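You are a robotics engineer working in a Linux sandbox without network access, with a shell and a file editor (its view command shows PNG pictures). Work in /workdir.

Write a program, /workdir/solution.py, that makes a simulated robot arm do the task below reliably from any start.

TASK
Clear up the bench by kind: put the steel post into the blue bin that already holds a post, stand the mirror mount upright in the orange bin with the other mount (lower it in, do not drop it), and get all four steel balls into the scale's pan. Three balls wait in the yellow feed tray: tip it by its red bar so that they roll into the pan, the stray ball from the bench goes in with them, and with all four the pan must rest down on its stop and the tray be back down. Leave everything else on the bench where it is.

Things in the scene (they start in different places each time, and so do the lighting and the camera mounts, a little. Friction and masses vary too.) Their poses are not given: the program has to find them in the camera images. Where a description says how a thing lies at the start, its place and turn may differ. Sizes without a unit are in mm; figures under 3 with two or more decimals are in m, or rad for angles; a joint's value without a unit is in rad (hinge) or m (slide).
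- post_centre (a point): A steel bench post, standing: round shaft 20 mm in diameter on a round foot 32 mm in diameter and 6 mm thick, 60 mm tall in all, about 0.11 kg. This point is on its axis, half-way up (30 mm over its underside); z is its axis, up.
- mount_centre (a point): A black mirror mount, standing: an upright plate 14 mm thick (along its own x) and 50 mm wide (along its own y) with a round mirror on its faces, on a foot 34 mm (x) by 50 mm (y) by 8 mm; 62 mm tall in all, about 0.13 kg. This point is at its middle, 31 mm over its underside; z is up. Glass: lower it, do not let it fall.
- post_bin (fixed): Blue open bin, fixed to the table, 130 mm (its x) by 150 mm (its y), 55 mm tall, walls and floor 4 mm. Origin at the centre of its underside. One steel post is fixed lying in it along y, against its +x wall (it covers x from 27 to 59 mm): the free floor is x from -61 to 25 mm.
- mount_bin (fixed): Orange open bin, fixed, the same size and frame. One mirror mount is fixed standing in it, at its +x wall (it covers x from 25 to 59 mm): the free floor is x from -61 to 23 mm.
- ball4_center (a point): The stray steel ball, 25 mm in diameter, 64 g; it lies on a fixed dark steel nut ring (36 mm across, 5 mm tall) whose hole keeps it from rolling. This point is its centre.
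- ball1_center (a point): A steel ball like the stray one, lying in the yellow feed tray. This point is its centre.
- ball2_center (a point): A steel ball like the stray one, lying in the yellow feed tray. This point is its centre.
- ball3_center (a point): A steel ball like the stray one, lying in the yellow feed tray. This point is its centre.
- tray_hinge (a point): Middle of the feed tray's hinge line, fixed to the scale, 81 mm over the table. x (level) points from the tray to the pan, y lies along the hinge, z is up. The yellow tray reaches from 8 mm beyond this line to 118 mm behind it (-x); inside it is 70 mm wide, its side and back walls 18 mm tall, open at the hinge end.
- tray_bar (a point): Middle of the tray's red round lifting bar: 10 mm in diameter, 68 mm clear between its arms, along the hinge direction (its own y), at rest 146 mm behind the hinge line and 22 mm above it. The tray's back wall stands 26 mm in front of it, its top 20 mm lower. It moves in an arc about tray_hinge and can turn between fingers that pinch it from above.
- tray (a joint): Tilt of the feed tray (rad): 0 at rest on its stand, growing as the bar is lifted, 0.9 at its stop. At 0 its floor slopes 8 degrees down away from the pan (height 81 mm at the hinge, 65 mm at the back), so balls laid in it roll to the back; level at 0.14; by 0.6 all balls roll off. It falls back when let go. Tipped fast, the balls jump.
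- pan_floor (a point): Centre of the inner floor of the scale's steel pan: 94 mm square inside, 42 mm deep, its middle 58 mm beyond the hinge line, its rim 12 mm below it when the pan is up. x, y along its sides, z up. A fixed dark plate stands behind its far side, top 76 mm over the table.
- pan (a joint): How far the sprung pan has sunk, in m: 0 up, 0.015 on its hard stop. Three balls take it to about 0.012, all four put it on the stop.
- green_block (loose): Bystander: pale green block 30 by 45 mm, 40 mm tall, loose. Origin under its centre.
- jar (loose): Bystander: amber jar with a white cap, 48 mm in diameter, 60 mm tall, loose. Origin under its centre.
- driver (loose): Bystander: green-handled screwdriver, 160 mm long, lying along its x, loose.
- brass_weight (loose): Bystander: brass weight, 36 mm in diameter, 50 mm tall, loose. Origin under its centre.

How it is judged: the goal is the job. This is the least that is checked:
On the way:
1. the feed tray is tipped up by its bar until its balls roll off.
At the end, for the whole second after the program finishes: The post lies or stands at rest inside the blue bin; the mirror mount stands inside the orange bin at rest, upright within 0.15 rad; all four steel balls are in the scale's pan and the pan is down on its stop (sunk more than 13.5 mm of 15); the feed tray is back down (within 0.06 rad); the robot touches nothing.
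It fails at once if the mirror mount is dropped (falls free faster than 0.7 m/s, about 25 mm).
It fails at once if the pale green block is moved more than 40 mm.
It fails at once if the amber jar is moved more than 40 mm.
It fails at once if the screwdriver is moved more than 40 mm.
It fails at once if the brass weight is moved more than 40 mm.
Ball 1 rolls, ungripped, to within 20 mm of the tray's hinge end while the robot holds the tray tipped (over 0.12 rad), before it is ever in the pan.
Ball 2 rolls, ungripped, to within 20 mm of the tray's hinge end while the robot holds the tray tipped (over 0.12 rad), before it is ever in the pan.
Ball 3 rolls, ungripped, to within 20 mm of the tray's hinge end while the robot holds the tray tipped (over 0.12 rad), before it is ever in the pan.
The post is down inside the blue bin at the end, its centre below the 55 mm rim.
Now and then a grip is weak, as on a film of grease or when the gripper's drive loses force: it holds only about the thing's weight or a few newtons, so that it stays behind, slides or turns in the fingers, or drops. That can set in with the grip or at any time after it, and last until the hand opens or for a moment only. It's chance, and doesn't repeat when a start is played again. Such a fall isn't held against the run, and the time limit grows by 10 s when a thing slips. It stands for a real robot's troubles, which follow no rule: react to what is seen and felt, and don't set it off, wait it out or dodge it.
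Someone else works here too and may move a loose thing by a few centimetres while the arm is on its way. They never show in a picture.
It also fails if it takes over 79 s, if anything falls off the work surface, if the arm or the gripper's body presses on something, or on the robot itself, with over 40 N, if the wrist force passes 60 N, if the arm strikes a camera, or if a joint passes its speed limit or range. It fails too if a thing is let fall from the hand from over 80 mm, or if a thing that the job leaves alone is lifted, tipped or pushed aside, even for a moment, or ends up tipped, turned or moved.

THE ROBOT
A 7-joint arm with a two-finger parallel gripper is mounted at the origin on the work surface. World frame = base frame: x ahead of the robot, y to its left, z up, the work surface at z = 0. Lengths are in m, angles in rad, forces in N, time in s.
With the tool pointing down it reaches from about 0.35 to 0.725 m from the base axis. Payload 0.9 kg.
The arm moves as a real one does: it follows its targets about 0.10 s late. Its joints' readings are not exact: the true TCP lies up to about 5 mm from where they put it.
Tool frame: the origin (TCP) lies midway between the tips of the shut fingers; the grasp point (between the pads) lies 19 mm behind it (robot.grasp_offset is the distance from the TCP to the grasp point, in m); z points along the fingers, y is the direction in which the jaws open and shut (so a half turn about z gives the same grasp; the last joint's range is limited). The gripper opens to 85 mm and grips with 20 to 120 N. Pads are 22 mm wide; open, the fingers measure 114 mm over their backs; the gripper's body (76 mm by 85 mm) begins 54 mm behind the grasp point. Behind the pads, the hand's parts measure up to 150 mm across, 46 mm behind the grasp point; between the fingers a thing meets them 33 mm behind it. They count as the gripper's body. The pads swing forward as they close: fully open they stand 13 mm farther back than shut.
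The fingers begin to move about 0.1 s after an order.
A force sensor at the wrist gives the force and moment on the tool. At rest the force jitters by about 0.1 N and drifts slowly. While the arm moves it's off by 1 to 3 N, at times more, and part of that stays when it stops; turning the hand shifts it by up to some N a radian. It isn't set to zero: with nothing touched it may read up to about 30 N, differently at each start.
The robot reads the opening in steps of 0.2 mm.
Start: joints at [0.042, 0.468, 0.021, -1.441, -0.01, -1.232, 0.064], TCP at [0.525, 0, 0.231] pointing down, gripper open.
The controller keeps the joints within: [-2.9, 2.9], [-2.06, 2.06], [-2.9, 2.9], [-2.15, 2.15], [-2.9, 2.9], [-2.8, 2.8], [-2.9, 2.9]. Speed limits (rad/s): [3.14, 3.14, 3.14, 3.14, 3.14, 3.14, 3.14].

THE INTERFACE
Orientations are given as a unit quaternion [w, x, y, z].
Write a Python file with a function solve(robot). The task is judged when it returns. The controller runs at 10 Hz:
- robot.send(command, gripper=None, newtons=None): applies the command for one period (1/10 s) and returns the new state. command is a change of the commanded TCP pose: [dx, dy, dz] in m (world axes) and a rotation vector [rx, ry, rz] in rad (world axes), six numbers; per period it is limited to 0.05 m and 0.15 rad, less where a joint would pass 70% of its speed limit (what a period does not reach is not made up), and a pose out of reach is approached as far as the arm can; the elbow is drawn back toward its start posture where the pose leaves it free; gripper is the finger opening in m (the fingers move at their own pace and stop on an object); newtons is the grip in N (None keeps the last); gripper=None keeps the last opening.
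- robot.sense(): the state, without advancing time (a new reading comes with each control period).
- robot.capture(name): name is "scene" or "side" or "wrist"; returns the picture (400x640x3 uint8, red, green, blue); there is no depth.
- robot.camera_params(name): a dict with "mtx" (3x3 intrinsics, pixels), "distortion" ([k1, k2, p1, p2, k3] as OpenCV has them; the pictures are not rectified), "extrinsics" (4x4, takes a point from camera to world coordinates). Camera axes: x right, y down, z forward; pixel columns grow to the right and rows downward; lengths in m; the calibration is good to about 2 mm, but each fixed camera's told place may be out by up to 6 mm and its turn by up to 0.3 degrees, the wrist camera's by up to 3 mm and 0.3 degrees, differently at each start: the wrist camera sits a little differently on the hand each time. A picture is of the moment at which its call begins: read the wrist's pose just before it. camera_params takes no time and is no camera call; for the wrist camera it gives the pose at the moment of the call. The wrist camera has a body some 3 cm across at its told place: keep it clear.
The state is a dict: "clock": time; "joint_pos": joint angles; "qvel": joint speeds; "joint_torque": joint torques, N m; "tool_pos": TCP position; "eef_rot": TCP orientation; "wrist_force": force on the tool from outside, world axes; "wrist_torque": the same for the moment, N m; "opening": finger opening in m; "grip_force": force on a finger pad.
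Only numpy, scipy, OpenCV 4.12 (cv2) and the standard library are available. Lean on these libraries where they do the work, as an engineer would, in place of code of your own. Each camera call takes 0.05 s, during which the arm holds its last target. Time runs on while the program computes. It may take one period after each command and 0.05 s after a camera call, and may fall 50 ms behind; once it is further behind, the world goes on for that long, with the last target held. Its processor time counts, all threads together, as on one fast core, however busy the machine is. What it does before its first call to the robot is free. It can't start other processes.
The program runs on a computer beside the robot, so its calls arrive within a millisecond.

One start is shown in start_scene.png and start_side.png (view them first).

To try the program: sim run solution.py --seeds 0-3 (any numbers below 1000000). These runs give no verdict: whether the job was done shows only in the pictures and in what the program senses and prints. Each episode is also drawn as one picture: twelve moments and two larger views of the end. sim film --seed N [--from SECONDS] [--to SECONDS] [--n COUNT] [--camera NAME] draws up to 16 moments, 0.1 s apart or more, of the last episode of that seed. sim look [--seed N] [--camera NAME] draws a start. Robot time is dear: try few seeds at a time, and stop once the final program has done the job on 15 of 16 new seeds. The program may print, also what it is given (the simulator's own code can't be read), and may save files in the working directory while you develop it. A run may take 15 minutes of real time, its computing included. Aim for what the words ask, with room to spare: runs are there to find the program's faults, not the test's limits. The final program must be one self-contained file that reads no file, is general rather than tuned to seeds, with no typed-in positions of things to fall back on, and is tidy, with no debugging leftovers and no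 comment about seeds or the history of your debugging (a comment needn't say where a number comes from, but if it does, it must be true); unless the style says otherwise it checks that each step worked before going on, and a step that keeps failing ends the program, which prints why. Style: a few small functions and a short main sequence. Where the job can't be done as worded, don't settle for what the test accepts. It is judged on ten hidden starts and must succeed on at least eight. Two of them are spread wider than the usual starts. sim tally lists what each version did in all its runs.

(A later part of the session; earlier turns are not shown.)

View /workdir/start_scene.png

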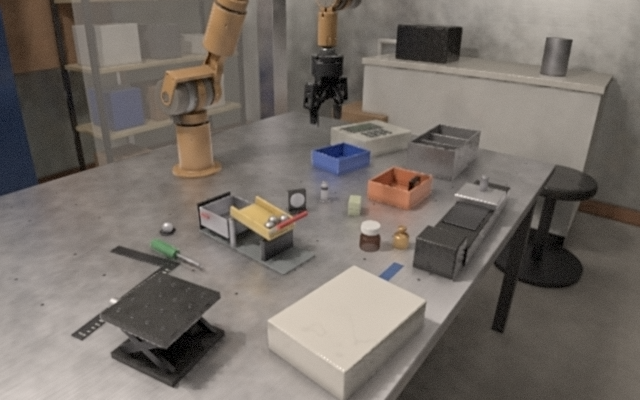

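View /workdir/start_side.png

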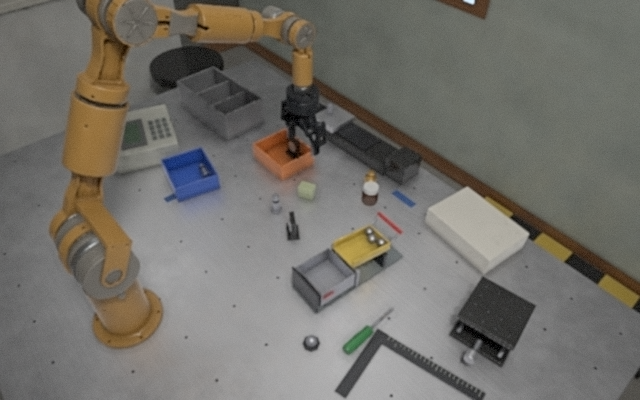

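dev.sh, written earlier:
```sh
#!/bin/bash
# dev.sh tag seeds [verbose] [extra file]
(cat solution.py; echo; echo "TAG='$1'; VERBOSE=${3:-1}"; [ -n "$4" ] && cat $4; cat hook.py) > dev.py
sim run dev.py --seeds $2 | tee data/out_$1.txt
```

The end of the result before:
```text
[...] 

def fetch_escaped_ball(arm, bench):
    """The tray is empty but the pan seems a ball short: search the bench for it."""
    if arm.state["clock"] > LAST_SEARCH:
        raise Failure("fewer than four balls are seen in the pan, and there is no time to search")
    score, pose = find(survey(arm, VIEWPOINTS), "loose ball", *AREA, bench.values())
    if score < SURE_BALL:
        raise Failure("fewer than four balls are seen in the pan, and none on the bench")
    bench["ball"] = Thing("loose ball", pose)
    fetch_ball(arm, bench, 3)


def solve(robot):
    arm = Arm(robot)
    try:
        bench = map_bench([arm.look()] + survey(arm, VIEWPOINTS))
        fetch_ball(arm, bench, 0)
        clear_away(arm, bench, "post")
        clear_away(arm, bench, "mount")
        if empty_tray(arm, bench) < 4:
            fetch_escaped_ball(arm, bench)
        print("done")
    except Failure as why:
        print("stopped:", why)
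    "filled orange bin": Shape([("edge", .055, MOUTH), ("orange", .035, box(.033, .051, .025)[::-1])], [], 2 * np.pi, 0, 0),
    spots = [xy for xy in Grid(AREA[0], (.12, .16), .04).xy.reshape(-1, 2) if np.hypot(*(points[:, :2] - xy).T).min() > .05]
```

```bash
cd /workdir && cat -n solution.py | sed -n 1,400p
```

```bash
cd /workdir && cat -n solution.py | sed -n 400,800p; cat dev.sh; cat hook.py; sim tally
```

```text
     1	"""Clear the bench: post and mirror mount into their bins, four balls into the scale's pan.
     2	
     3	Things are found with the wrist camera: its pictures are warped onto level planes and searched
     4	for the things' known outlines. A pose on the bench is (x, y, yaw); a hand pose is
     5	(x, y, z, yaw, pitch, roll), the angles being 0 with the tool straight down and the jaws along y.
     6	"""
     7	import copy
     8	from collections import namedtuple
     9	from itertools import islice, product
    10	
    11	import cv2
    12	import numpy as np
    13	from scipy.spatial.transform import Rotation
    14	
    15	cv2.setNumThreads(1)
    16	
    17	
    18	class Failure(Exception):
    19	    """A step did not work."""
    20	
    21	
    22	# ---------------------------------------------------------------- shapes
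    23	
    24	def box(x0, x1, half):
    25	    return np.array([[x0, -half], [x1, -half], [x1, half], [x0, half]])
    26	
    27	
    28	def disc(radius):
    29	    a = np.linspace(0, 2 * np.pi, 24, endpoint=False)
    30	    return radius * np.c_[np.cos(a), np.sin(a)]
    31	
    32	
    33	def place(points, pose):
    34	    """Points of a thing's own frame on the bench."""
    35	    c, s = np.cos(pose[2]), np.sin(pose[2])
    36	    return np.asarray(points) @ [[c, s], [-s, c]] + pose[:2]
    37	
    38	
    39	def distance(a, b):
    40	    return np.hypot(a[0] - b[0], a[1] - b[1])
    41	
    42	
    43	def wrap(angle, period=2 * np.pi):
    44	    return (angle + period / 2) % period - period / 2
    45	
    46	
    47	# hue and its tolerance in degrees, least saturation
    48	COLOURS = {"blue": (228, 30, .26), "orange": (16, 14, .26), "yellow": (44, 14, .35), "red": (357, 12, .4),
    49	           "pale": (72, 22, .16), "green": (125, 30, .3), "brass": (36, 14, .35), "amber": (12, 22, .2)}
    50	
    51	CONTRAST = {"edge": .015, "dark": .03, "bright": .04}   # change of log brightness per pixel that half counts
    52	
    53	# cues: (kind, height, outline), the kind being a colour inside, "dark" or "bright" inside, or any "edge"
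    54	# solids: (outline, height) of the room it takes; period: turn after which it looks the same
    55	# step: cell of the coarse search; least: lowest score that counts as found
    56	Shape = namedtuple("Shape", "cues solids period step least")
    57	Thing = namedtuple("Thing", "shape pose")
    58	RIM, MOUTH = box(-.065, .065, .075), box(-.061, .061, .071)
    59	BIN = [(RIM, .004)] + [(box(x - .002, x + .002, .075), .055) for x in (-.063, .063)] \
    60	    + [(box(-.065, .065, .002) + [0, y], .055) for y in (-.073, .073)]
    61	FLAT = .01      # what is lower than this is floor, not obstacle
    62	SHAPES = {
    63	    "scale": Shape([("yellow", .09, box(-.12, .006, .039)), ("red", .103, box(-.151, -.141, .043)),
    64	                    ("edge", .069, box(.009, .107, .049))],
    65	                   [(box(-.168, .118, .052), FLAT), (box(0, .118, .052), .076), (box(-.01, .01, .052), .088),
    66	                    (box(-.121, .008, .04), .099), (box(-.152, -.121, .044), .108)], 2 * np.pi, .004, .15),
    67	    "bar": Shape([("red", .103, box(-.005, .005, .043))], [], np.pi, .002, .3),
    68	    "blue bin": Shape([("blue", .055, RIM), ("edge", .055, MOUTH)],
    69	                      BIN + [(box(.027, .059, .035), .036)], np.pi, .004, .15),
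    70	    "orange bin": Shape([("orange", .055, RIM), ("edge", .055, MOUTH)],
    71	                        BIN + [(box(.025, .059, .027), .066)], np.pi, .004, .15),
    72	    # an outline run backward is a hole in the colour
    73	    "filled blue bin": Shape([("edge", .055, MOUTH), ("blue", .018, box(.033, .053, .028)[::-1])], [], 2 * np.pi, 0, 0),
    74	    "filled orange bin": Shape([("edge", .055, MOUTH), ("orange", .035, box(.033, .051, .025)[::-1])], [], 2 * np.pi, 0, 0),
    75	    "block": Shape([("pale", z, box(-.015, .015, .0225)) for z in (.04, .003)],
    76	                   [(box(-.016, .016, .024), .04)], np.pi, .003, .15),
    77	    "driver": Shape([("green", .012, box(-.038, .038, .012))],
    78	                    [(box(-.044, .044, .013), .025), (box(-.12, .12, .004), .015)], np.pi, .004, .2),
    79	    "weight": Shape([("brass", .025, disc(.018))], [(disc(.019), .05)], 0, .003, .35),
    80	    "jar": Shape([("edge", .06, disc(.024)), ("amber", .01, disc(.024))], [(disc(.025), .06)], 0, .003, .17),
    81	    "ball": Shape([("dark", .004, disc(.0185)), ("edge", .014, disc(.0127))], [(disc(.019), .027)], 0, .0025, .4),
    82	    "ring": Shape([], [(disc(.02), FLAT)], 0, 0, 0),
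    83	    "loose ball": Shape([("edge", .0125, disc(.0125)), ("bright", .02, disc(.004))],
    84	                        [(disc(.013), .025)], 0, .002, .3),
    85	    "mount": Shape([("dark", .062, box(-.007, .007, .025)), ("edge", .062, box(-.007, .007, .025)),
    86	                    ("dark", .006, box(-.017, .017, .025))], [(box(-.017, .017, .025), .062)], np.pi, .003, .3),
    87	    "post": Shape([("edge", .059, disc(.009)), ("edge", .04, disc(.0105)), ("edge", .003, disc(.0165))],
    88	                  [(disc(.016), .06)], 0, .002, .22),
    89	    # fallen over, x running from the foot to the top
    90	    "lying post": Shape([("dark", .018, box(.008, .017, .009)), ("bright", .02, box(-.024, .008, .005)),
    91	                         ("edge", .012, box(-.024, .028, .01))],
    92	                        [(box(-.03, .03, .016), .032)], 2 * np.pi, .002, .24),
    93	    "flat mount": Shape([("dark", .017, box(-.031, .031, .025)), ("edge", .019, disc(.018) + [.005, 0])],
    94	                        [(box(-.031, .031, .025), .035)], 2 * np.pi, .003, .3),
    95	    "sideways mount": Shape([("dark", .05, box(-.031, .031, .007)), ("dark", .05, box(-.031, -.023, .017))],
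    96	                            [(box(-.031, .031, .017), .05)], 2 * np.pi, .003, .3),
    97	}
    98	# the postures a thing may be left in, the most telling first, each with the score at which it is sure
    99	SURE_BALL = .39
   100	POSTURES = {"ball": {"ball": .68, "loose ball": SURE_BALL}, "post": {"lying post": .41, "post": .28},
   101	            "mount": {"flat mount": .47, "sideways mount": .54, "mount": .35}}
   102	HOMES = {"post": "blue bin", "mount": "orange bin"}
   103	BYSTANDERS = ("block", "driver", "weight", "jar")
   104	PAN_X, PAN_FLOOR, PAN_SUNK = .058, .027, .012   # middle from the hinge; floor when up and when down
   105	
   106	
   107	# ---------------------------------------------------------------- seeing
   108	
   109	class Grid:
   110	    """Square cells over a patch of the bench."""
   111	
   112	    def __init__(self, centre, half, step):
   113	        n = np.ceil(np.broadcast_to(half, 2) / step).astype(int)
   114	        self.step, self.origin, self.size = step, np.asarray(centre[:2]) - n * step, tuple(2 * n + 1)
   115	        self.xy = np.dstack(np.meshgrid(*map(np.arange, self.size))) * step + self.origin
   116	
   117	    def heights(self, things):
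   118	        heights = np.zeros(self.size[::-1])
   119	        solids = [(top, place(outline, t.pose)) for t in things for outline, top in SHAPES[t.shape].solids]
   120	        for top, outline in sorted(solids, key=lambda solid: solid[0]):
   121	            cv2.fillConvexPoly(heights, np.rint((outline - self.origin) / self.step).astype(np.int32), top)
   122	        return heights
   123	
   124	
   125	def pad_setback(opening):
   126	    """How far behind the TCP the finger tips stand."""
   127	    return .013 * (opening / .085) ** 3
   128	
   129	
   130	class View:
   131	    """An undistorted wrist picture, with a mask of the part that the fingers leave free."""
   132	
   133	    def __init__(self, image, params, state):
   134	        K, distortion = params["mtx"], params["distortion"]
   135	        self.focal, self.eye = K[0, 0], params["extrinsics"][:3, 3]
   136	        self.P = K @ np.linalg.inv(params["extrinsics"])[:3]
   137	        maps = cv2.initUndistortRectifyMap(K, distortion, None, K, image.shape[1::-1], cv2.CV_16SC2)
   138	        rgb = cv2.GaussianBlur(cv2.remap(image, *maps, cv2.INTER_LINEAR).astype(np.float32), (0, 0), .7)
   139	        sample = rgb[::8, ::8].reshape(-1, 3) + 1
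   140	        tint = np.median(sample / sample.mean(1, keepdims=True), axis=0)
   141	        self.hsv = cv2.cvtColor(cv2.transform(rgb, np.c_[np.diag(1 / tint), [8, 8, 8]]), cv2.COLOR_RGB2HSV)
   142	        self.layers = {"grey": np.log(self.hsv[..., 2] + 17)}
   143	        self.seen = cv2.remap(np.ones(image.shape[:2], np.float32), *maps, cv2.INTER_LINEAR)
   144	        tool = Rotation.from_quat(state["eef_rot"], scalar_first=True)
   145	        gap, tip = state["opening"] / 2, -pad_setback(state["opening"])
   146	        for half, ys, zs in ((.011, (gap, gap + .012), (-.06, tip)), (.03, (0, .045), (-.1, -.088)),
   147	                             (.019, (gap - .004, gap + .033), (-.1, tip - .044))):
   148	            for side in (-1, 1):
   149	                corners = [[x, side * y, z] for x in (-half, half) for y in ys for z in zs]
   150	                self.blank(tool.apply(corners) + state["tool_pos"])
   151	        self.seen = cv2.erode(self.seen, np.ones((7, 7)), borderValue=0)
   152	
   153	    def pixels(self, points):
   154	        p = points @ self.P[:, :3].T + self.P[:, 3]
   155	        return p[:, :2] / np.maximum(p[:, 2:], .01)
   156	
   157	    def blank(self, points):
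   158	        cv2.fillConvexPoly(self.seen, cv2.convexHull(self.pixels(points).astype(np.int32)), 0)
   159	
   160	    def without(self, things):
   161	        """The same view with these things masked out."""
   162	        view = copy.copy(self)
   163	        view.seen = self.seen.copy()
   164	        for thing in things:
   165	            for outline, top in SHAPES[thing.shape].solids:
   166	                if top >= FLAT:
   167	                    view.blank(np.array([[*p, z] for p in place(outline, thing.pose) for z in (0, top)]))
   168	        return view
   169	
   170	    def layer(self, name):
   171	        if name not in self.layers:
   172	            hue, tolerance, saturation = COLOURS[name]
   173	            off = np.abs(self.hsv[..., 0] - hue)
   174	            off = np.minimum(off, 360 - off)
   175	            self.layers[name] = (np.clip(2.5 - 2 * off / tolerance, 0, 1)
   176	                                 * np.clip(2 * self.hsv[..., 1] / saturation - 1, 0, 1))
   177	        return self.layers[name]
   178	
   179	    def plan(self, picture, z, grid):
   180	        """The picture warped onto the grid at height z."""
   181	        H = self.P @ [[grid.step, 0, grid.origin[0]], [0, grid.step, grid.origin[1]], [0, 0, z], [0, 0, 1]]
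   182	        return cv2.warpPerspective(picture, H, grid.size, flags=cv2.INTER_LINEAR | cv2.WARP_INVERSE_MAP)
   183	
   184	
   185	def colour_share(views, colour, z, grid):
   186	    seen = [v.plan(v.seen, z, grid) for v in views]
   187	    return sum(s * v.plan(v.layer(colour), z, grid) for v, s in zip(views, seen)) / np.maximum(sum(seen), 1)
   188	
   189	
   190	def edge_field(views, kind, z, grid):
   191	    """Outward edge normals at height z as complex numbers, averaged over the views; the angle
   192	    is doubled for edges of either sign."""
   193	    total, count = 0, 0
   194	    contrast = CONTRAST.get(kind, .08)
   195	    for view in views:
   196	        seen = view.plan(view.seen, z, grid)
   197	        plan = view.plan(view.layer(kind if kind in COLOURS else "grey"), z, grid)
   198	        per_pixel = max((view.eye[2] - z) / view.focal / grid.step, .5) / 8
   199	        slope = np.dstack([cv2.Sobel(plan, -1, 1 - d, d, scale=per_pixel) for d in (0, 1)]).view(np.complex64)[..., 0]
   200	        size = np.abs(slope)
   201	        weight = seen / (size ** 2 + contrast ** 2)
   202	        total = total + slope * (slope * weight if kind == "edge" else size * weight)
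   203	        count = count + seen
   204	    return total * ((1 if kind in ("edge", "dark") else -1) / np.maximum(count, min(len(views), 1.5)))
   205	
   206	
   207	def outline_samples(outline, count):
   208	    """Evenly spaced points of an outline and their complex normals."""
   209	    sides = np.roll(outline, -1, 0) - outline
   210	    ends = np.cumsum(np.hypot(*sides.T))
   211	    along = (np.arange(count) + .5) * ends[-1] / count
   212	    k = np.searchsorted(ends, along)
   213	    way = sides[k] / np.hypot(*sides[k].T)[:, None]
   214	    return outline[k] + sides[k] - way * (ends[k] - along)[:, None], way[:, 1] - 1j * way[:, 0]
   215	
   216	
   217	def radius(shape):
   218	    return max(np.hypot(*outline.T).max() for _, _, outline in SHAPES[shape].cues)
   219	
   220	
   221	def match(views, shape, centre, half, yaws, step, count, floor=0., others=()):
   222	    """Yield (score, pose) of the distinct fits within `half` of `centre`, the best first."""
   223	    cues = SHAPES[shape].cues
   224	    grid = Grid(centre, np.add(half, radius(shape) + 2 * step), step)
   225	    allowed = (np.abs(grid.xy - centre[:2]) <= np.add(half, 1e-6)).all(2) & (grid.heights(others) < FLAT)
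   226	    if cues[0][0] in COLOURS:
   227	        middle = int(np.hypot(*cues[0][2].mean(0)) / step) * 2 + 3
   228	        share = colour_share(views, cues[0][0], cues[0][1], grid)
   229	        allowed &= cv2.dilate(share, np.ones((middle, middle))) > .3
   230	    cells = np.flatnonzero(allowed)
   231	    if not len(cells):
   232	        return
   233	    scores = np.ones((len(yaws), len(cells)), np.float32)
   234	    for kind, z, outline in cues:
   235	        field = edge_field(views, kind, z + floor, grid).ravel()
   236	        points, normals = outline_samples(outline, count)
   237	        for row, yaw in zip(scores, yaws):
   238	            offsets = np.rint(place(points, (0, 0, yaw)) / step).astype(int) @ [1, grid.size[0]]
   239	            wanted = np.conj(normals * np.exp(1j * yaw)) ** (2 if kind == "edge" else 1) / count
   240	            row *= np.maximum((field.take(cells[:, None] + offsets) @ wanted.astype(np.complex64)).real, .01)
   241	    xy = grid.xy.reshape(-1, 2)[cells]
   242	    while scores.any():
   243	        i, j = np.unravel_index(scores.argmax(), scores.shape)
   244	        yield float(scores[i, j]) ** (1 / len(cues)), np.r_[xy[j], yaws[i]]
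   245	        alike = np.abs(wrap(yaws - yaws[i], SHAPES[shape].period or 1)) < .5
   246	        scores[np.ix_(alike, np.hypot(*(xy - xy[j]).T) < .02)] = 0
   247	
   248	
   249	def find(views, shape, centre, half, others=(), floor=0.):
   250	    """Coarse search over all turns, then a fine one around its best fits. Returns (score, pose)."""
   251	    period, step = SHAPES[shape].period, SHAPES[shape].step
   252	    views = [view.without(others) for view in views]
   253	    turn = 1.5 * step / radius(shape)
   254	    yaws = np.arange(-period / 2, period / 2, turn) if period else np.zeros(1)
   255	    nearby = np.linspace(-1.5, 1.5, 13) * turn if period else np.zeros(1)
   256	    rough = list(islice(match(views, shape, np.asarray(centre), half, yaws, step, 24, floor, others), 4))
   257	    fine = [fit for score, pose in rough if score > .65 * rough[0][0]
   258	            for fit in islice(match(views, shape, pose, 2 * step, pose[2] + nearby, .001, 80, floor), 1)]
   259	    return max(fine, key=lambda fit: fit[0], default=(0., None))
   260	
   261	
   262	def orient_bin(views, name, pose):
   263	    """The bin's pose with +x toward the wall at which its fixed thing is seen."""
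   264	    _, filled = next(match(views, "filled " + name, pose, .005, pose[2] + np.array([0, np.pi]), .001, 60))
   265	    return np.r_[pose[:2], filled[2]]
   266	
   267	
   268	AREA = np.array([.53, 0.]), np.array([.27, .42])    # centre and half size of what is searched
   269	VIEWPOINTS = [(.34, .27, .3), (.61, .22, .28), (.63, -.16, .28), (.37, -.22, .3)]
   270	
   271	
   272	def map_bench(views):
   273	    """Find the plainest things first; each one is masked out for those that follow."""
   274	    bench = {}
   275	    for name in ("scale", "blue bin", "orange bin", *BYSTANDERS, "ball", "mount", "post"):
   276	        score, pose = find(views, name, *AREA, bench.values())
   277	        if score >= SHAPES[name].least:
   278	            bench[name] = Thing(name, orient_bin(views, name, pose) if name.endswith("bin") else pose)
   279	        elif name not in BYSTANDERS:
   280	            raise Failure(f"cannot find the {name}")
   281	    bench["ring"] = Thing("ring", bench["ball"].pose)
   282	    return bench
   283	
   284	
   285	# ---------------------------------------------------------------- moving
   286	
   287	DOWN = Rotation.from_rotvec([np.pi, 0, 0])
   288	HOVER = .14     # TCP height at which the empty hand clears everything
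   289	SQUEEZE = 20    # grip, N
   290	SHOULDER, WRIST = .255, .302    # height of the shoulder; from the wrist's middle to the TCP
   291	LET_GO = .02    # how far the fingers part to let go
   292	TRIES = 5
   293	LAST_SEARCH = 66    # s; a search of the bench begun later would overrun the time allowed
   294	
   295	
   296	def orientation(pose):
   297	    return Rotation.from_euler("ZYX", pose[3:]) * DOWN
   298	
   299	
   300	def hand_pose(*values):
   301	    return np.r_[values, np.zeros(6 - len(values))]
   302	
   303	
   304	def between(start, goal, share):
   305	    """A pose on the way, swinging about the base so as not to cut inside the arm's reach."""
   306	    pose = start + share * (goal - start)
   307	    pose[:2] *= ((1 - share) * np.hypot(*start[:2]) + share * np.hypot(*goal[:2])) / np.hypot(*pose[:2])
   308	    return pose
   309	
   310	
   311	class Arm:
   312	    """The robot, its commanded hand pose, and the width of the thing that it should be holding."""
   313	
   314	    def __init__(self, robot):
   315	        self.robot, self.state = robot, robot.sense()
   316	        self.pose = self.measured()
   317	        self.zero = self.state["wrist_force"]
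   318	        self.opening = self.holding = self.grasped_at = None
   319	
   320	    def measured(self):
   321	        turn = Rotation.from_quat(self.state["eef_rot"], scalar_first=True) * DOWN.inv()
   322	        return np.r_[self.state["tool_pos"], turn.as_euler("ZYX")]
   323	
   324	    def force(self):
   325	        return np.subtract(self.state["wrist_force"], self.zero)
   326	
   327	    def weak(self):
   328	        return self.state["grip_force"] < .6 * SQUEEZE
   329	
   330	    def step(self, pose):
   331	        turn = (orientation(pose) * orientation(self.pose).inv()).as_rotvec()
   332	        self.state = self.robot.send([*(pose - self.pose)[:3], *turn], gripper=self.opening, newtons=SQUEEZE)
   333	        self.pose = np.array(pose)
   334	        if self.holding and self.state["opening"] < .6 * self.holding:
   335	            self.holding = None
   336	            raise Failure("it slipped from the fingers")
   337	
   338	    def wait(self, periods):
   339	        for _ in range(periods):
   340	            self.step(self.pose)
   341	
   342	    def move(self, pose, speed=.35, limit=15, until=lambda: False):
   343	        """Move with a soft start and stop; backs off if it meets more than `limit` N."""
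   344	        start, goal = self.pose, hand_pose(*pose)
   345	        way = goal - start
   346	        periods = 10 * max(np.linalg.norm(way[:3]) / speed, np.linalg.norm(way[3:]) / 1.3, .01)
   347	        pace = np.convolve(np.ones(int(np.ceil(periods))), [1, 2, 2, 1] if periods > 1.5 else [1, 1])
   348	        trail = [start] * 3
   349	        for share in np.cumsum(pace) / pace.sum():
   350	            trail.append(between(start, goal, share))
   351	            self.step(trail[-1])
   352	            if np.linalg.norm(self.force()) > limit:
   353	                self.step(trail[-4])
   354	                raise Failure("the hand ran into something")
   355	            if min(np.linalg.norm(self.state["tool_pos"] - p[:3]) for p in trail[-3:]) > .03:
   356	                self.wait(3)
   357	                self.pose += wrap(self.measured() - self.pose)
   358	                raise Failure("the arm cannot follow")
   359	            if until():
   360	                break
   361	
   362	    def to_height(self, z, speed=.25, limit=np.inf, **options):
   363	        self.move([*self.pose[:2], z, *self.pose[3:]], speed, limit, **options)
   364	
   365	    def travel(self, pose):
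   366	        if self.pose[2] < HOVER:
   367	            self.to_height(HOVER)
   368	        self.move(pose)
   369	
   370	    def settle(self):
   371	        """Come to rest, and make up what the controller has left out of the commands."""
   372	        self.wait(2)
   373	        for _ in range(3):
   374	            error = wrap(self.measured() - self.pose)
   375	            if np.linalg.norm(error[:3]) < .005 and np.linalg.norm(error[3:]) < .03:
   376	                self.zero = self.state["wrist_force"]
   377	                return
   378	            goal, self.pose = self.pose, self.pose + error
   379	            self.move(goal)
   380	            self.wait(3)
   381	        raise Failure("the hand cannot reach its pose")
   382	
   383	    def look(self):
   384	        self.settle()
   385	        state, params = self.robot.sense(), self.robot.camera_params("wrist")
   386	        return View(self.robot.capture("wrist"), params, state)
   387	
   388	    def touch(self, expected, beyond):
   389	        """Feel the way down, slowly near the expected height and at most `beyond` below it.
   390	        Returns the height of the contact, or None if none was felt."""
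   391	        self.settle()
   392	        while self.pose[2] > expected - beyond:
   393	            pace = np.clip((self.pose[2] - expected - .003) / 3, .0012, .003)
   394	            self.step(self.pose - hand_pose(0, 0, pace))
   395	            if self.force()[2] > (2.5 if pace < .002 else 4):
   396	                z = self.state["tool_pos"][2]
   397	                self.step(np.r_[self.pose[:2], z + .001, self.pose[3:]])
   398	                return z
   399	        return None
   400
```

```text
   400	
   401	    def close(self, width):
   402	        self.opening = 0.
   403	        self.wait(2)
   404	        for _ in range(10):
   405	            before = self.state["opening"]
   406	            self.wait(1)
   407	            if before - self.state["opening"] < .0005:
   408	                break
   409	        if abs(self.state["opening"] - width) > .005:
   410	            raise Failure(f"the fingers closed to {self.state['opening'] * 1000:.0f} mm")
   411	        self.holding, self.grasped_at = width, self.pose
   412	
   413	    def open(self, opening):
   414	        self.holding, self.opening = None, opening
   415	        for _ in range(8):
   416	            self.wait(1)
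   417	            if self.state["opening"] > opening - .004:
   418	                break
   419	
   420	    def withdraw(self):
   421	        """Let go, rise and straighten the hand."""
   422	        if self.opening == 0:
   423	            self.open(min(self.state["opening"] + LET_GO, .085))
   424	        if self.pose[2] < HOVER:
   425	            self.to_height(HOVER)
   426	        if abs(self.pose[4]) > .01:
   427	            self.move(self.pose[:4])
   428	
   429	
   430	def bearing(xy):
   431	    return np.arctan2(xy[1], xy[0])
   432	
   433	
   434	def facing(yaw, xy):
   435	    """Of the two hand yaws that give the same grasp, the one nearer the last joint's middle."""
   436	    return bearing(xy) + wrap(yaw - bearing(xy), np.pi)
   437	
   438	
   439	def survey(arm, viewpoints):
   440	    arm.opening = .085
   441	    views = []
   442	    for viewpoint in viewpoints:
   443	        arm.travel(viewpoint)
   444	        views.append(arm.look())
   445	    return views
   446	
   447	
   448	# ---------------------------------------------------------------- picking and placing
   449	
   450	# turn: hand yaw relative to the thing (None: any); z: height of the finger tips over its support
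   451	# lean: pitch of the hand toward the thing's +x; the grips of a shape are listed best first
   452	Grip = namedtuple("Grip", "turn width opening z lean", defaults=[0.])
   453	GRIPS = {
   454	    "ball": [Grip(None, .025, .054, .007, lean) for lean in (0, .25)],
   455	    "loose ball": [Grip(None, .025, opening, .004, lean) for lean in (0, .3) for opening in (.05, .038)],
   456	    "post": [Grip(None, .02, .048, .023), Grip(None, .02, .038, .034), Grip(None, .02, .038, .034, .25)],
   457	    "lying post": [Grip(np.pi, .02, opening, .003) for opening in (.05, .036)],
   458	    "mount": [Grip(turn, width, width + spare, z) for spare, z in ((.026, .025), (.018, .036))
   459	              for turn, width in ((0, .05), (np.pi / 2, .014))]
   460	             + [Grip(turn, .014, .036, .034, .25) for turn in (-np.pi / 2, np.pi / 2)],
   461	    "flat mount": [Grip(0, .05, .07, .003, lean) for lean in (.6, .35, 0)],
   462	    "sideways mount": [Grip(0, .014, .04, .02, lean) for lean in (.6, .35, 0)],
   463	}
   464	RIGHTING = {"flat mount": 1.75, "sideways mount": np.pi / 2}    # turn that stands it up
   465	
   466	
   467	def others(bench, name, shape=None):
   468	    """All but the named thing. The flat nut ring counts only for the shapes it could be taken for."""
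   469	    ring = (shape or bench[name].shape) in ("loose ball", "post")
   470	    return [thing for key, thing in bench.items() if key != name and (ring or key != "ring")]
   471	
   472	
   473	def obstacles(things, xy, half):
   474	    """Points on top of the things around xy."""
   475	    grid = Grid(xy, half, .004)
   476	    heights = grid.heights(things)
   477	    return np.c_[grid.xy[heights >= FLAT], heights[heights >= FLAT]]
   478	
   479	
   480	def support(things, xy):
   481	    return Grid(xy, .02, .004).heights(things).clip(0, .004).max()
   482	
   483	
   484	def clearance(points, pose, opening):
   485	    """Least distance from the hand at this pose to the points; negative if one is inside it."""
   486	    gap = opening / 2
   487	    parts = [[(-.012, -gap - .015, -.1), (.012, gap + .015, 0)], [(-.02, -gap - .03, -.1), (.02, gap + .03, -.038)],
   488	             [(-.02, -gap / 4 - .065, -.13), (.02, gap / 4 + .065, -.062)], [(-.04, -.044, -.4), (.04, .044, -.072)],
   489	             [(.04, -.005, -.17), (.102, .04, -.122)]]    # pads, knuckles, links, body, camera
   490	    local = orientation(pose).inv().apply(points - pose[:3])
   491	    return min(np.maximum(low - local, local - high).max(1).min(initial=1) for low, high in parts)
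   492	
   493	
   494	def reachable(pose):
   495	    """Within the last joint's range and, for a leaning hand, with the wrist within the elbow's."""
   496	    wrist = pose[:3] - orientation(pose).apply([0, 0, WRIST]) - [0, 0, SHOULDER]
   497	    return abs(pose[3] - bearing(pose)) < 2.2 and (abs(pose[4]) < .01 or .37 < np.linalg.norm(wrist) < .75)
   498	
   499	
   500	def best_pose(arm, points, options, ample=.02):
   501	    """Of the options (cost, hand pose, opening, ...), a reachable one with room and little turning.
   502	    Returns that room and the option."""
   503	    best = -np.inf, -np.inf, None
   504	    for option in options:
   505	        cost, pose, opening = option[:3]
   506	        cost += .002 * abs(pose[3] - arm.pose[3])
   507	        if ample - cost > best[0] and reachable(pose):
   508	            room = clearance(points, pose, opening)
   509	            value = min(room, ample) + 10 * min(room - .008, 0) - cost
   510	            if value > best[0]:
   511	                best = value, room, option
   512	    if best[1] < -.004:
   513	        raise Failure("no room for the hand")
   514	    return best[1:]
   515	
   516	
   517	def choose_grip(arm, bench, name):
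   518	    """The grip, its hand pose, and the room around the hand there."""
   519	    shape, pose = bench[name]
   520	    floor = support(others(bench, name), pose)
   521	    options = []
   522	    for rank, grip in enumerate(GRIPS[shape]):
   523	        turns = [pose[2] + grip.turn] if grip.turn is not None else arm.pose[3] + np.arange(16) * np.pi / 8
   524	        for turn, flips in product(turns, range(-4, 4)):
   525	            z = floor + grip.z + .011 * np.sin(grip.lean)
   526	            hand = hand_pose(*pose[:2], z, turn + flips * np.pi, grip.lean * (-1) ** flips)
   527	            options.append((.005 * rank, hand, grip.opening, grip))
   528	    room, (_, hand, _, grip) = best_pose(arm, obstacles(others(bench, name), pose, .18), options)
   529	    return grip, hand, room
   530	
   531	
   532	def relocate(view, bench, name, half):
   533	    """Update a thing's pose from a close view; returns how far it was off, None if it is not seen."""
   534	    shape, old = bench[name]
   535	    score, pose = find([view], shape, old[:2], half, others(bench, name), support(others(bench, name), old))
   536	    if score < SHAPES[shape].least:
   537	        return None
   538	    period = SHAPES[shape].period or 1
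   539	    bench[name] = Thing(shape, pose)
   540	    return distance(pose, old) + abs(wrap(pose[2] - old[2], period)) * radius(shape)
   541	
   542	
   543	def approach(arm, bench, name):
   544	    """Come down to just above a thing, following it and its neighbours if they have been moved."""
   545	    near = False
   546	    for look in range(6):
   547	        grip, hand, _ = choose_grip(arm, bench, name)
   548	        arm.opening = grip.opening
   549	        low = near and abs(hand[3] - arm.pose[3]) < .3 and not grip.lean
   550	        if low:
   551	            arm.move([*hand[:2], max(SHAPES[bench[name].shape].solids[0][1] + .02, hand[2] + .05), hand[3]], .2)
   552	        else:
   553	            arm.travel([*hand[:2], HOVER, hand[3]])
   554	        view = arm.look()
   555	        for other, (shape, pose) in bench.items():
   556	            if look == 0 and other != name and shape in (*BYSTANDERS, "post", "mount") and distance(pose, hand) < .13:
   557	                relocate(view, bench, other, .045)
   558	        off = relocate(view, bench, name, .06)
   559	        if off is None and not low:
   560	            break
   561	        near = off is not None and off < (.008 if low else .015)
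   562	        if near and (low or grip.lean):
   563	            return
   564	    raise Failure(f"lost sight of the {name}")
   565	
   566	
   567	def pick(arm, bench, name):
   568	    """Grasp a thing; returns the grip and the TCP height at which the thing would rest on the table."""
   569	    approach(arm, bench, name)
   570	    grip, hand, room = choose_grip(arm, bench, name)
   571	    arm.opening = grip.opening
   572	    if abs(hand[3] - arm.pose[3]) > .3:
   573	        arm.withdraw()
   574	    arm.move([*hand[:2], arm.pose[2], *hand[3:]])
   575	    speed, z = .12 if room > .008 else .03, hand[2]
   576	    if grip.z < .015:    # too close to the bench for the arm's readings: feel for it first
   577	        expected = z - grip.z - pad_setback(grip.opening)
   578	        arm.to_height(expected + .008, speed, 10)
   579	        contact = arm.touch(expected, .014)
   580	        if contact is None:
   581	            raise Failure("did not feel the bench")
   582	        z += contact - expected
   583	        arm.to_height(z)
   584	        arm.wait(1)
   585	    else:
   586	        arm.to_height(z, speed, 10)
   587	    arm.close(grip.width)
   588	    return grip, z - support(others(bench, name), hand)
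   589	
   590	
   591	def carry(arm, bench, name, rest, goal):
   592	    """Lift a thing clear of all along the way and take it over the goal pose. If the grip is
   593	    felt to go weak, set the thing down on the first free spot."""
   594	    things, start, xy = others(bench, name), arm.pose, goal[:2]
   595	
   596	    def must_land():
   597	        below = np.r_[arm.pose[:2], rest, arm.pose[3:]]
   598	        return arm.weak() and (distance(below, start) < .003
   599	                               or clearance(obstacles(things, below, .15), below, arm.holding + LET_GO) > .02)
   600	
   601	    way = [between(start[:2], xy, share) for share in np.linspace(0, 1, 15)]
   602	    top = max(obstacles(things, p, .045)[:, 2].max(initial=.06) for p in way)
   603	    arm.to_height(max(rest + top + .03, HOVER if goal[4] != start[4] else 0), .15, until=must_land)
   604	    if not must_land():
   605	        arm.move([*xy, arm.pose[2], *goal[3:]], .3, until=must_land)
   606	    if must_land():
   607	        floor = rest + support(things, arm.pose)
   608	        arm.to_height(min(floor + .008, arm.pose[2]), .15, 15, until=lambda: not arm.weak())
   609	        arm.touch(floor, .001)
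   610	        arm.withdraw()
   611	        raise Failure("the grip went weak")
   612	
   613	
   614	def set_down(arm, expected):
   615	    """Lower the thing until its support carries it. One that has slid down in the fingers lands
   616	    early; in a weak grip the landing may not be felt, so the hand goes little further than it should."""
   617	    arm.to_height(expected + .034, .15, 15)
   618	    arm.touch(expected, .006)
   619	    arm.withdraw()
   620	
   621	
   622	def put_in_bin(arm, bench, name):
   623	    if bench[name].shape in RIGHTING:
   624	        return stand_up(arm, bench, name)
   625	    pose = bench[HOMES[name]].pose
   626	    spot = place([-.019, 0], pose)
   627	    grip, rest = pick(arm, bench, name)
   628	    options = [(.01 * (k % 2), hand_pose(*spot, rest + .004, pose[2] + k * np.pi / 2, arm.pose[4]), grip.width + LET_GO)
   629	               for k in range(-4, 5)]
   630	    _, (_, hand, _) = best_pose(arm, obstacles(others(bench, name), spot, .15), options)
   631	    carry(arm, bench, name, rest, hand)
   632	    set_down(arm, rest + .004)
   633	
   634	
   635	def put_in_pan(arm, bench, name):
   636	    pose = bench["scale"].pose
   637	    spot = place([PAN_X + .016, 0], pose)
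   638	    grip, rest = pick(arm, bench, name)
   639	    carry(arm, bench, name, rest, hand_pose(*spot, 0, facing(pose[2], spot)))
   640	    arm.to_height(grip.z + PAN_FLOOR + .003, .12, 15)
   641	    arm.open(.038)
   642	    arm.withdraw()
   643	
   644	
   645	def stand_up(arm, bench, name):
   646	    """Turn the fallen mount upright onto a free spot; if the hand had no room to lean for
   647	    that, only move it there."""
   648	    grip, rest = pick(arm, bench, name)
   649	    pitch = -np.sign(arm.pose[4]) * min(RIGHTING[bench[name].shape] - grip.lean, 1.05)
   650	    z = .031 if grip.lean else rest
   651	    points = obstacles([thing for key, thing in bench.items() if key != name], *AREA)
   652	    spots = [xy for xy in Grid(AREA[0], (.12, .16), .04).xy.reshape(-1, 2) if np.hypot(*(points[:, :2] - xy).T).min() > .05]
   653	    options = [(.02 * distance(xy, arm.pose), hand_pose(*xy, z, bearing(xy) + side, pitch), .085)
   654	               for xy in spots for side in (-2, -1.6, -1.2, 1.2, 1.6, 2)]
   655	    _, (_, hand, _) = best_pose(arm, points, options, .025)
   656	    carry(arm, bench, name, rest, hand)
   657	    set_down(arm, z)
   658	
   659	
   660	def within_reach(xy):
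   661	    """The nearest place to xy over which the hand can look down from high up."""
   662	    return xy * np.clip(np.hypot(*xy), .38, .66) / np.hypot(*xy)
   663	
   664	
   665	def locate(arm, bench, name):
   666	    """Find a thing in whichever posture: under the hand, else nearby, else anywhere."""
   667	    here = arm.pose[[0, 1, 3]]
   668	    nearby = [[*within_reach(place([-.03, side], here)), .22, here[2]] for side in (-.05, .05)]
   669	    for viewpoints, centre, half in (([], here[:2], .06), (nearby, here[:2], .18), (VIEWPOINTS, *AREA)):
   670	        views = survey(arm, viewpoints) or [arm.look()]
   671	        for shape, sure in POSTURES[name].items():
   672	            things = others(bench, name, shape)
   673	            window = (bench["ring"].pose[:2], .006) if shape == "ball" else (centre, half)
   674	            score, pose = find(views, shape, *window, things, support(things, centre))
   675	            if score >= sure:
   676	                bench[name] = Thing(shape, pose)
   677	                return True
   678	    return False
   679	
   680	
   681	def in_bin(bench, name):
   682	    shape, pose = bench[name]
   683	    home = bench[HOMES[name]].pose
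   684	    return shape not in RIGHTING and (np.abs(place(pose[:2] - home[:2], (0, 0, -home[2]))) < (.061, .071)).all()
   685	
   686	
   687	def balls_in_pan(view, bench):
   688	    """Their number, leaving out the pan's very middle, where the spring shows and looks like one."""
   689	    middle = place([PAN_X, 0], bench["scale"].pose)
   690	    fits = match([view], "loose ball", middle, .042, np.zeros(1), .001, 24, (PAN_FLOOR + PAN_SUNK) / 2)
   691	    return sum(score > SURE_BALL and distance(pose, middle) > .0045 for score, pose in islice(fits, 6))
   692	
   693	
   694	def put_back(arm):
   695	    """Return what is in the hand to where it was picked up."""
   696	    arm.to_height(max(arm.pose[2], arm.grasped_at[2] + HOVER))
   697	    arm.move([*arm.grasped_at[:2], arm.pose[2], *arm.grasped_at[3:]], .2)
   698	    set_down(arm, arm.grasped_at[2])
   699	
   700	
   701	def attempt(arm, what, step, *arguments):
   702	    """Try a step and leave the hand empty above the bench, whatever came of it."""
   703	    try:
   704	        step(arm, *arguments)
   705	    except Failure as why:
   706	        print(f"{what}: {why}")
   707	        if arm.holding:
   708	            put_back(arm)
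   709	    arm.withdraw()
   710	
   711	
   712	def clear_away(arm, bench, name):
   713	    """Put the post or the mount into its bin and see that it is there."""
   714	    for _ in range(TRIES):
   715	        attempt(arm, name, put_in_bin, bench, name)
   716	        if not locate(arm, bench, name):
   717	            raise Failure(f"cannot find the {name} any more")
   718	        if in_bin(bench, name):
   719	            return
   720	    raise Failure(f"could not get the {name} into its bin")
   721	
   722	
   723	def fetch_ball(arm, bench, waiting):
   724	    """Add the stray ball to the `waiting` balls in the pan."""
   725	    pan = place([PAN_X, 0], bench["scale"].pose)
   726	    for _ in range(TRIES):
   727	        attempt(arm, "ball", put_in_pan, bench, "ball")
   728	        if distance(arm.pose, pan) < .07 and balls_in_pan(arm.look(), bench) > waiting:
   729	            break
   730	        if not locate(arm, bench, "ball"):
   731	            print("ball: not on the bench; it may have fallen into the tray")
   732	            break
   733	    else:
   734	        raise Failure("could not get the stray ball into the pan")
   735	    del bench["ball"]
   736	
   737	
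   738	# ---------------------------------------------------------------- the tray
   739	
   740	BAR = np.array([-.146, .022])   # from the hinge: along the tray, up
   741	HINGE_Z = .081
   742	
   743	
   744	def tip_tray(arm, bench):
   745	    """Pinch the bar, swing it up about the hinge and back, yielding to forces along the radius."""
   746	    pose = bench["scale"].pose
   747	    ahead = np.array([np.cos(pose[2]), np.sin(pose[2]), 0])
   748	    bar = np.r_[place([BAR[0], 0], pose), HINGE_Z + BAR[1]]
   749	    yaw = facing(pose[2] + np.pi / 2, bar)
   750	    lean = np.clip((np.hypot(*bar[:2]) - .69) / WRIST, .08, .45)    # leaning back extends the reach
   751	    angles = [yaw, 0, lean * np.sign(np.sin(yaw - pose[2]))]
   752	    fingers = orientation(np.r_[bar, angles]).apply([0, 0, 1])
   753	    arm.opening = .028
   754	    arm.travel(np.r_[bar - .045 * fingers, angles])
   755	    score, seen = find([arm.look()], "bar", bar[:2], .025)
   756	    if score < SHAPES["bar"].least:
   757	        raise Failure("cannot see the tray's bar")
   758	    bar += ahead * (ahead[:2] @ (seen[:2] - bar[:2]))
   759	    arm.move(np.r_[bar - .015 * fingers, angles], .15)
   760	    arm.move(np.r_[bar + .014 * fingers, angles], .08, 10)
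   761	    arm.settle()
   762	    try:
   763	        arm.close(.01)
   764	        hinge, reach = arm.pose[:3] - BAR[0] * ahead - [0, 0, BAR[1]], np.hypot(*BAR)
   765	        for tilt in np.r_[0, 0, .01, np.linspace(.03, .68, 28), [.68] * 4, np.linspace(.66, .03, 14), .01, 0]:
   766	            angle = tilt + np.arctan2(BAR[1], -BAR[0])
   767	            outward = np.sin(angle) * np.array([0, 0, 1]) - np.cos(angle) * ahead
   768	            pull = arm.force() @ outward
   769	            reach += np.clip(5e-5 * (pull - np.clip(pull, -3, 3)), -.001, .001)
   770	            arm.step(np.r_[hinge + reach * outward, angles])
   771	            if np.linalg.norm(arm.force()) > 35:
   772	                raise Failure("the tray resists")
   773	        arm.wait(1)
   774	    finally:
   775	        arm.open(.028)
   776	        arm.move(np.r_[arm.pose[:3] - .05 * fingers, angles], .15, np.inf)
   777	
   778	
   779	def view_scale(arm, bench):
   780	    """A picture of pan and tray from nearly straight above the pan."""
   781	    spot = place([PAN_X - .025, 0], bench["scale"].pose)
   782	    yaw = facing(bench["scale"].pose[2] + np.pi / 2, spot)
   783	    arm.opening = .085
   784	    arm.travel([*place([-.06, .018], (*spot, yaw)), .19, yaw])
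   785	    return arm.look()
   786	
   787	
   788	def tray_is_bare(view, pose):
   789	    return find([view], "loose ball", place([-.07, 0], pose), .04, floor=.068)[0] < SURE_BALL
   790	
   791	
   792	def empty_tray(arm, bench):
   793	    """Tip the tray until it is seen empty and down again; returns the number of balls in the pan."""
   794	    pose = bench["scale"].pose
   795	    for _ in range(TRIES):
   796	        attempt(arm, "tray", tip_tray, bench)
   797	        view = view_scale(arm, bench)
   798	        if find([view], "bar", place([BAR[0], 0], pose), .012)[0] < SHAPES["bar"].least:
   799	            print("tray: its bar is not seen at rest")
   800	        elif (count := balls_in_pan(view, bench)) >= 4 or tray_is_bare(view, pose):
#!/bin/bash
# dev.sh tag seeds [verbose] [extra file]
(cat solution.py; echo; echo "TAG='$1'; VERBOSE=${3:-1}"; [ -n "$4" ] && cat $4; cat hook.py) > dev.py
sim run dev.py --seeds $2 | tee data/out_$1.txt

# ---- dev hook
import pickle, time, traceback, zlib
np.set_printoptions(precision=4,suppress=True,linewidth=200)
_solve=solve; _find=find; LOG=dict(shots=[],steps=[],finds=[]); _R=[None]
def find(views,shape,centre,half,others=(),floor=0.):
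    r=_find(views,shape,centre,half,others,floor)
    LOG['finds'].append((len(LOG['shots']),len(views),shape,np.array(centre),half,list(map(tuple,others)),floor,r))
    if VERBOSE: print(f"  t={_R[0].sense()['clock']:.1f} shot{len(LOG['shots'])-1} {shape} {r[0]:.2f}",r[1], '' if r[1] is None or len(views)>2 else ((r[1][:2]-centre[:2])*1000).round(1))
    return r
_bip=balls_in_pan; _tb=tray_is_bare
def balls_in_pan(view,bench):
    n=_bip(view,bench); middle = place([PAN_X, 0], bench["scale"].pose)
    print('  pan',n,[(round(s,2),round(distance(p,middle)*1e3)) for s,p in islice(match([view], "loose ball", middle, .042, np.zeros(1), .001, 24, .0195),6)]); return n
class Spy:
    def __init__(s,r): s.r=r; s.grasp_offset=r.grasp_offset
    def sense(s): return s.r.sense()
    def camera_params(s,n): s.p=s.r.camera_params(n); s.st=s.r.sense(); return s.p
    def capture(s,n): im=s.r.capture(n); LOG['shots'].append((n,im,s.p,s.st)); return im
    def send(s,c,**k): st=s.r.send(c,**k); LOG['steps'].append((c,k,st)); return st
def solve(robot):
    _R[0]=robot
    name='data/run_%s_%d.pkl'%(TAG,time.time_ns()//1000%10**9); print(name)
    try: _solve(Spy(robot))
    except Exception: print(traceback.format_exc()[-900:])
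    finally: pickle.dump(LOG,open(name,'wb'))
version 1, probe.py: 1 runs, on seeds 0; peak wrist force 1 N, highest fall 0 mm, largest shift of a thing to be left alone 0 mm
version 2, probe2.py: 12 runs, on seeds 0-11; peak wrist force 2 N, highest fall 0 mm, largest shift of a thing to be left alone 0 mm
version 3, dev.py: 1 runs, on seeds 1; peak wrist force 20 N, highest fall 3 mm, largest shift of a thing to be left alone 0 mm
version 4, dev.py: 2 runs, on seeds 6,9; peak wrist force 61 N, highest fall 74 mm, largest shift of a thing to be left alone 0 mm
version 5, dev.py: 2 runs, on seeds 2,4; peak wrist force 59 N, highest fall 54 mm, largest shift of a thing to be left alone 0 mm
version 6, dev.py: 4 runs, on seeds 9,12-14; peak wrist force 21 N, highest fall 82 mm, largest shift of a thing to be left alone 0 mm
version 7, dev2.py: 2 runs, on seeds 3,5; peak wrist force 33 N, highest fall 72 mm, largest shift of a thing to be left alone 0 mm
version 8, dev.py: 1 runs, on seeds 9; peak wrist force 16 N, highest fall 66 mm, largest shift of a thing to be left alone 0 mm
version 9, dev2.py: 2 runs, on seeds 15-16; peak wrist force 22 N, highest fall 76 mm, largest shift of a thing to be left alone 0 mm
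version 10, dev3.py: 1 runs, on seeds 17; peak wrist force 14 N, highest fall 75 mm, largest shift of a thing to be left alone 0 mm
version 11, dev.py: 3 runs, on seeds 19-21; peak wrist force 21 N, highest fall 77 mm, largest shift of a thing to be left alone 0 mm
version 12, dev3.py: 1 runs, on seeds 18; peak wrist force 14 N, highest fall 76 mm, largest shift of a thing to be left alone 0 mm
The program as it stands hasn't run.
```

```bash
cd /workdir && sed -n 800,860p solution.py; grep -v shot data/out_$(ls -t data | grep '^out_' | head -1 | sed 's/out_//') | tail -30; ls -t data | grep '^out_'; grep -h -i "fall" data/out_*.txt | head -40
```

```text
        elif (count := balls_in_pan(view, bench)) >= 4 or tray_is_bare(view, pose):
            return count
    raise Failure("could not empty the tray and put it back down")


def fetch_escaped_ball(arm, bench):
    """The tray is empty but the pan seems a ball short: search the bench for it."""
    if arm.state["clock"] > LAST_SEARCH:
        raise Failure("fewer than four balls are seen in the pan, and there is no time to search")
    score, pose = find(survey(arm, VIEWPOINTS), "loose ball", *AREA, bench.values())
    if score < SURE_BALL:
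        raise Failure("fewer than four balls are seen in the pan, and none on the bench")
    bench["ball"] = Thing("loose ball", pose)
    fetch_ball(arm, bench, 3)


def solve(robot):
    arm = Arm(robot)
    try:
        bench = map_bench([arm.look()] + survey(arm, VIEWPOINTS))
        fetch_ball(arm, bench, 0)
        clear_away(arm, bench, "post")
        clear_away(arm, bench, "mount")
        if empty_tray(arm, bench) < 4:
            fetch_escaped_ball(arm, bench)
        print("done")
    except Failure as why:
        print("stopped:", why)
seed 18: ran (83.18 s, 1.32 s of it while the program computed)
  peaks (forces smoothed over 0.04 s; joint_speed as a share of its limit): {'wrist_N': 14.19, 'joint_speed': 0.51}; upsets: ['post was moved 35 mm at 22.6 s']
  printed:
    data/run_j_68271720.pkl
    ball: the grip went weak
      pan 1 [(0.52, 20), (0.26, 51), (0.24, 43), (0.22, 41), (0.2, 27), (0.2, 27)] bare False
    mount: TEST topple
      pan 4 [(0.55, 12), (0.55, 33), (0.47, 33), (0.46, 31), (0.25, 53), (0.24, 14)] bare True
seed 18 drawn, picture: /workdir/pics/film_32_18.png
1 run
out_j.txt
out_i.txt
out_g.txt
out_h.txt
out_f.txt
out_e.txt
out_d.txt
out_c.txt
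out_b.txt
out_a.txt
```

```bash
cd /workdir && for t in a b c d e f g h i j; do echo == $t; grep -E "^seed .*: |peaks" data/out_$t.txt | cut -c1-330; done; sim --help 2>&1 | head -30
```

```text
== a
seed 1: ran (23.07 s, 0.92 s of it while the program computed)
  peaks (forces smoothed over 0.04 s; joint_speed as a share of its limit): {'wrist_N': 20.27, 'joint_speed': 0.38}
seed 1 drawn, picture: /workdir/pics/film_14_1.png
== b
seed 6: ran (53.87 s, 0.82 s of it while the program computed)
  peaks (forces smoothed over 0.04 s; joint_speed as a share of its limit): {'wrist_N': 13.76, 'joint_speed': 0.38}
seed 9: stopped at 33.17 s: the force at the wrist passed 60 N (33.17 s, 0.75 s of it while the program computed)
  peaks (forces smoothed over 0.04 s; joint_speed as a share of its limit): {'wrist_N': 61.3, 'joint_speed': 0.38}; upsets: ['post was moved 22 mm at 15.0 s']
seed 6 drawn, picture: /workdir/pics/film_16_6.png
seed 9 drawn, picture: /workdir/pics/film_16_9.png
== c
seed 2: ran (52.73 s, 1.48 s of it while the program computed)
  peaks (forces smoothed over 0.04 s; joint_speed as a share of its limit): {'wrist_N': 59.17, 'joint_speed': 0.7}; upsets: ['post was moved 19 mm at 8.8 s']
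seed 4: ran (58.02 s, 1.42 s of it while the program computed)
  peaks (forces smoothed over 0.04 s; joint_speed as a share of its limit): {'wrist_N': 56.85, 'joint_speed': 0.7}
seed 2 drawn, picture: /workdir/pics/film_18_2.png
seed 4 drawn, picture: /workdir/pics/film_18_4.png
== d
seed 9: ran (50.43 s, 0.88 s of it while the program computed)
  peaks (forces smoothed over 0.04 s; joint_speed as a share of its limit): {'wrist_N': 20.7, 'joint_speed': 0.37}; upsets: ['post was moved 22 mm at 14.1 s']
seed 12: ran (51.14 s, 0.79 s of it while the program computed)
  peaks (forces smoothed over 0.04 s; joint_speed as a share of its limit): {'wrist_N': 11.25, 'joint_speed': 0.43}
seed 13: ran (53.9 s, 0.85 s of it while the program computed)
  peaks (forces smoothed over 0.04 s; joint_speed as a share of its limit): {'wrist_N': 14.67, 'joint_speed': 0.6}; upsets: ['post was moved 32 mm at 7.2 s']
seed 14: ran (55.8 s, 1.2 s of it while the program computed)
  peaks (forces smoothed over 0.04 s; joint_speed as a share of its limit): {'wrist_N': 18.22, 'joint_speed': 0.68}
seed 9 drawn, picture: /workdir/pics/film_22_9.png
seed 12 drawn, picture: /workdir/pics/film_22_12.png
seed 13 drawn, picture: /workdir/pics/film_22_13.png
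seed 14 drawn, picture: /workdir/pics/film_22_14.png
== e
seed 9: ran (62.57 s, 0.97 s of it while the program computed)
  peaks (forces smoothed over 0.04 s; joint_speed as a share of its limit): {'wrist_N': 16.29, 'joint_speed': 0.47}; upsets: ['post was moved 22 mm at 14.2 s']
seed 9 drawn, picture: /workdir/pics/film_23_9.png
== f
seed 3: ran (55.65 s, 1.0 s of it while the program computed)
  peaks (forces smoothed over 0.04 s; joint_speed as a share of its limit): {'wrist_N': 14.28, 'joint_speed': 0.52}; upsets: ['post was moved 25 mm at 0.6 s']
seed 5: ran (83.25 s, 1.05 s of it while the program computed)
  peaks (forces smoothed over 0.04 s; joint_speed as a share of its limit): {'wrist_N': 32.79, 'joint_speed': 0.67}
seed 3 drawn, picture: /workdir/pics/film_25_3.png
seed 5 drawn, picture: /workdir/pics/film_25_5.png
== g
seed 15: ran (79.52 s, 0.97 s of it while the program computed)
  peaks (forces smoothed over 0.04 s; joint_speed as a share of its limit): {'wrist_N': 21.68, 'joint_speed': 0.59}
seed 16: ran (39.27 s, 2.67 s of it while the program computed)
  peaks (forces smoothed over 0.04 s; joint_speed as a share of its limit): {'wrist_N': 13.84, 'joint_speed': 0.47}; upsets: ['post was moved 20 mm at 0.6 s']
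seed 15 drawn, picture: /workdir/pics/film_28_15.png
seed 16 drawn, picture: /workdir/pics/film_28_16.png
== h
seed 17: ran (70.6 s, 1.2 s of it while the program computed)
  peaks (forces smoothed over 0.04 s; joint_speed as a share of its limit): {'wrist_N': 13.52, 'joint_speed': 0.38}
seed 17 drawn, picture: /workdir/pics/film_26_17.png
== i
seed 19: ran (55.87 s, 0.87 s of it while the program computed)
  peaks (forces smoothed over 0.04 s; joint_speed as a share of its limit): {'wrist_N': 21.32, 'joint_speed': 0.35}
seed 20: ran (53.75 s, 0.7 s of it while the program computed)
  peaks (forces smoothed over 0.04 s; joint_speed as a share of its limit): {'wrist_N': 10.59, 'joint_speed': 0.5}; upsets: ['post was moved 26 mm at 15.1 s']
seed 21: ran (52.78 s, 1.08 s of it while the program computed)
  peaks (forces smoothed over 0.04 s; joint_speed as a share of its limit): {'wrist_N': 16.85, 'joint_speed': 0.47}
seed 19 drawn, picture: /workdir/pics/film_31_19.png
seed 20 drawn, picture: /workdir/pics/film_31_20.png
seed 21 drawn, picture: /workdir/pics/film_31_21.png
== j
seed 18: ran (83.18 s, 1.32 s of it while the program computed)
  peaks (forces smoothed over 0.04 s; joint_speed as a share of its limit): {'wrist_N': 14.19, 'joint_speed': 0.51}; upsets: ['post was moved 35 mm at 22.6 s']
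seed 18 drawn, picture: /workdir/pics/film_32_18.png
usage: sim [-h] {run,look,film,tally} ...

positional arguments:
  {run,look,film,tally}

options:
  -h, --help            show this help message and exit
```

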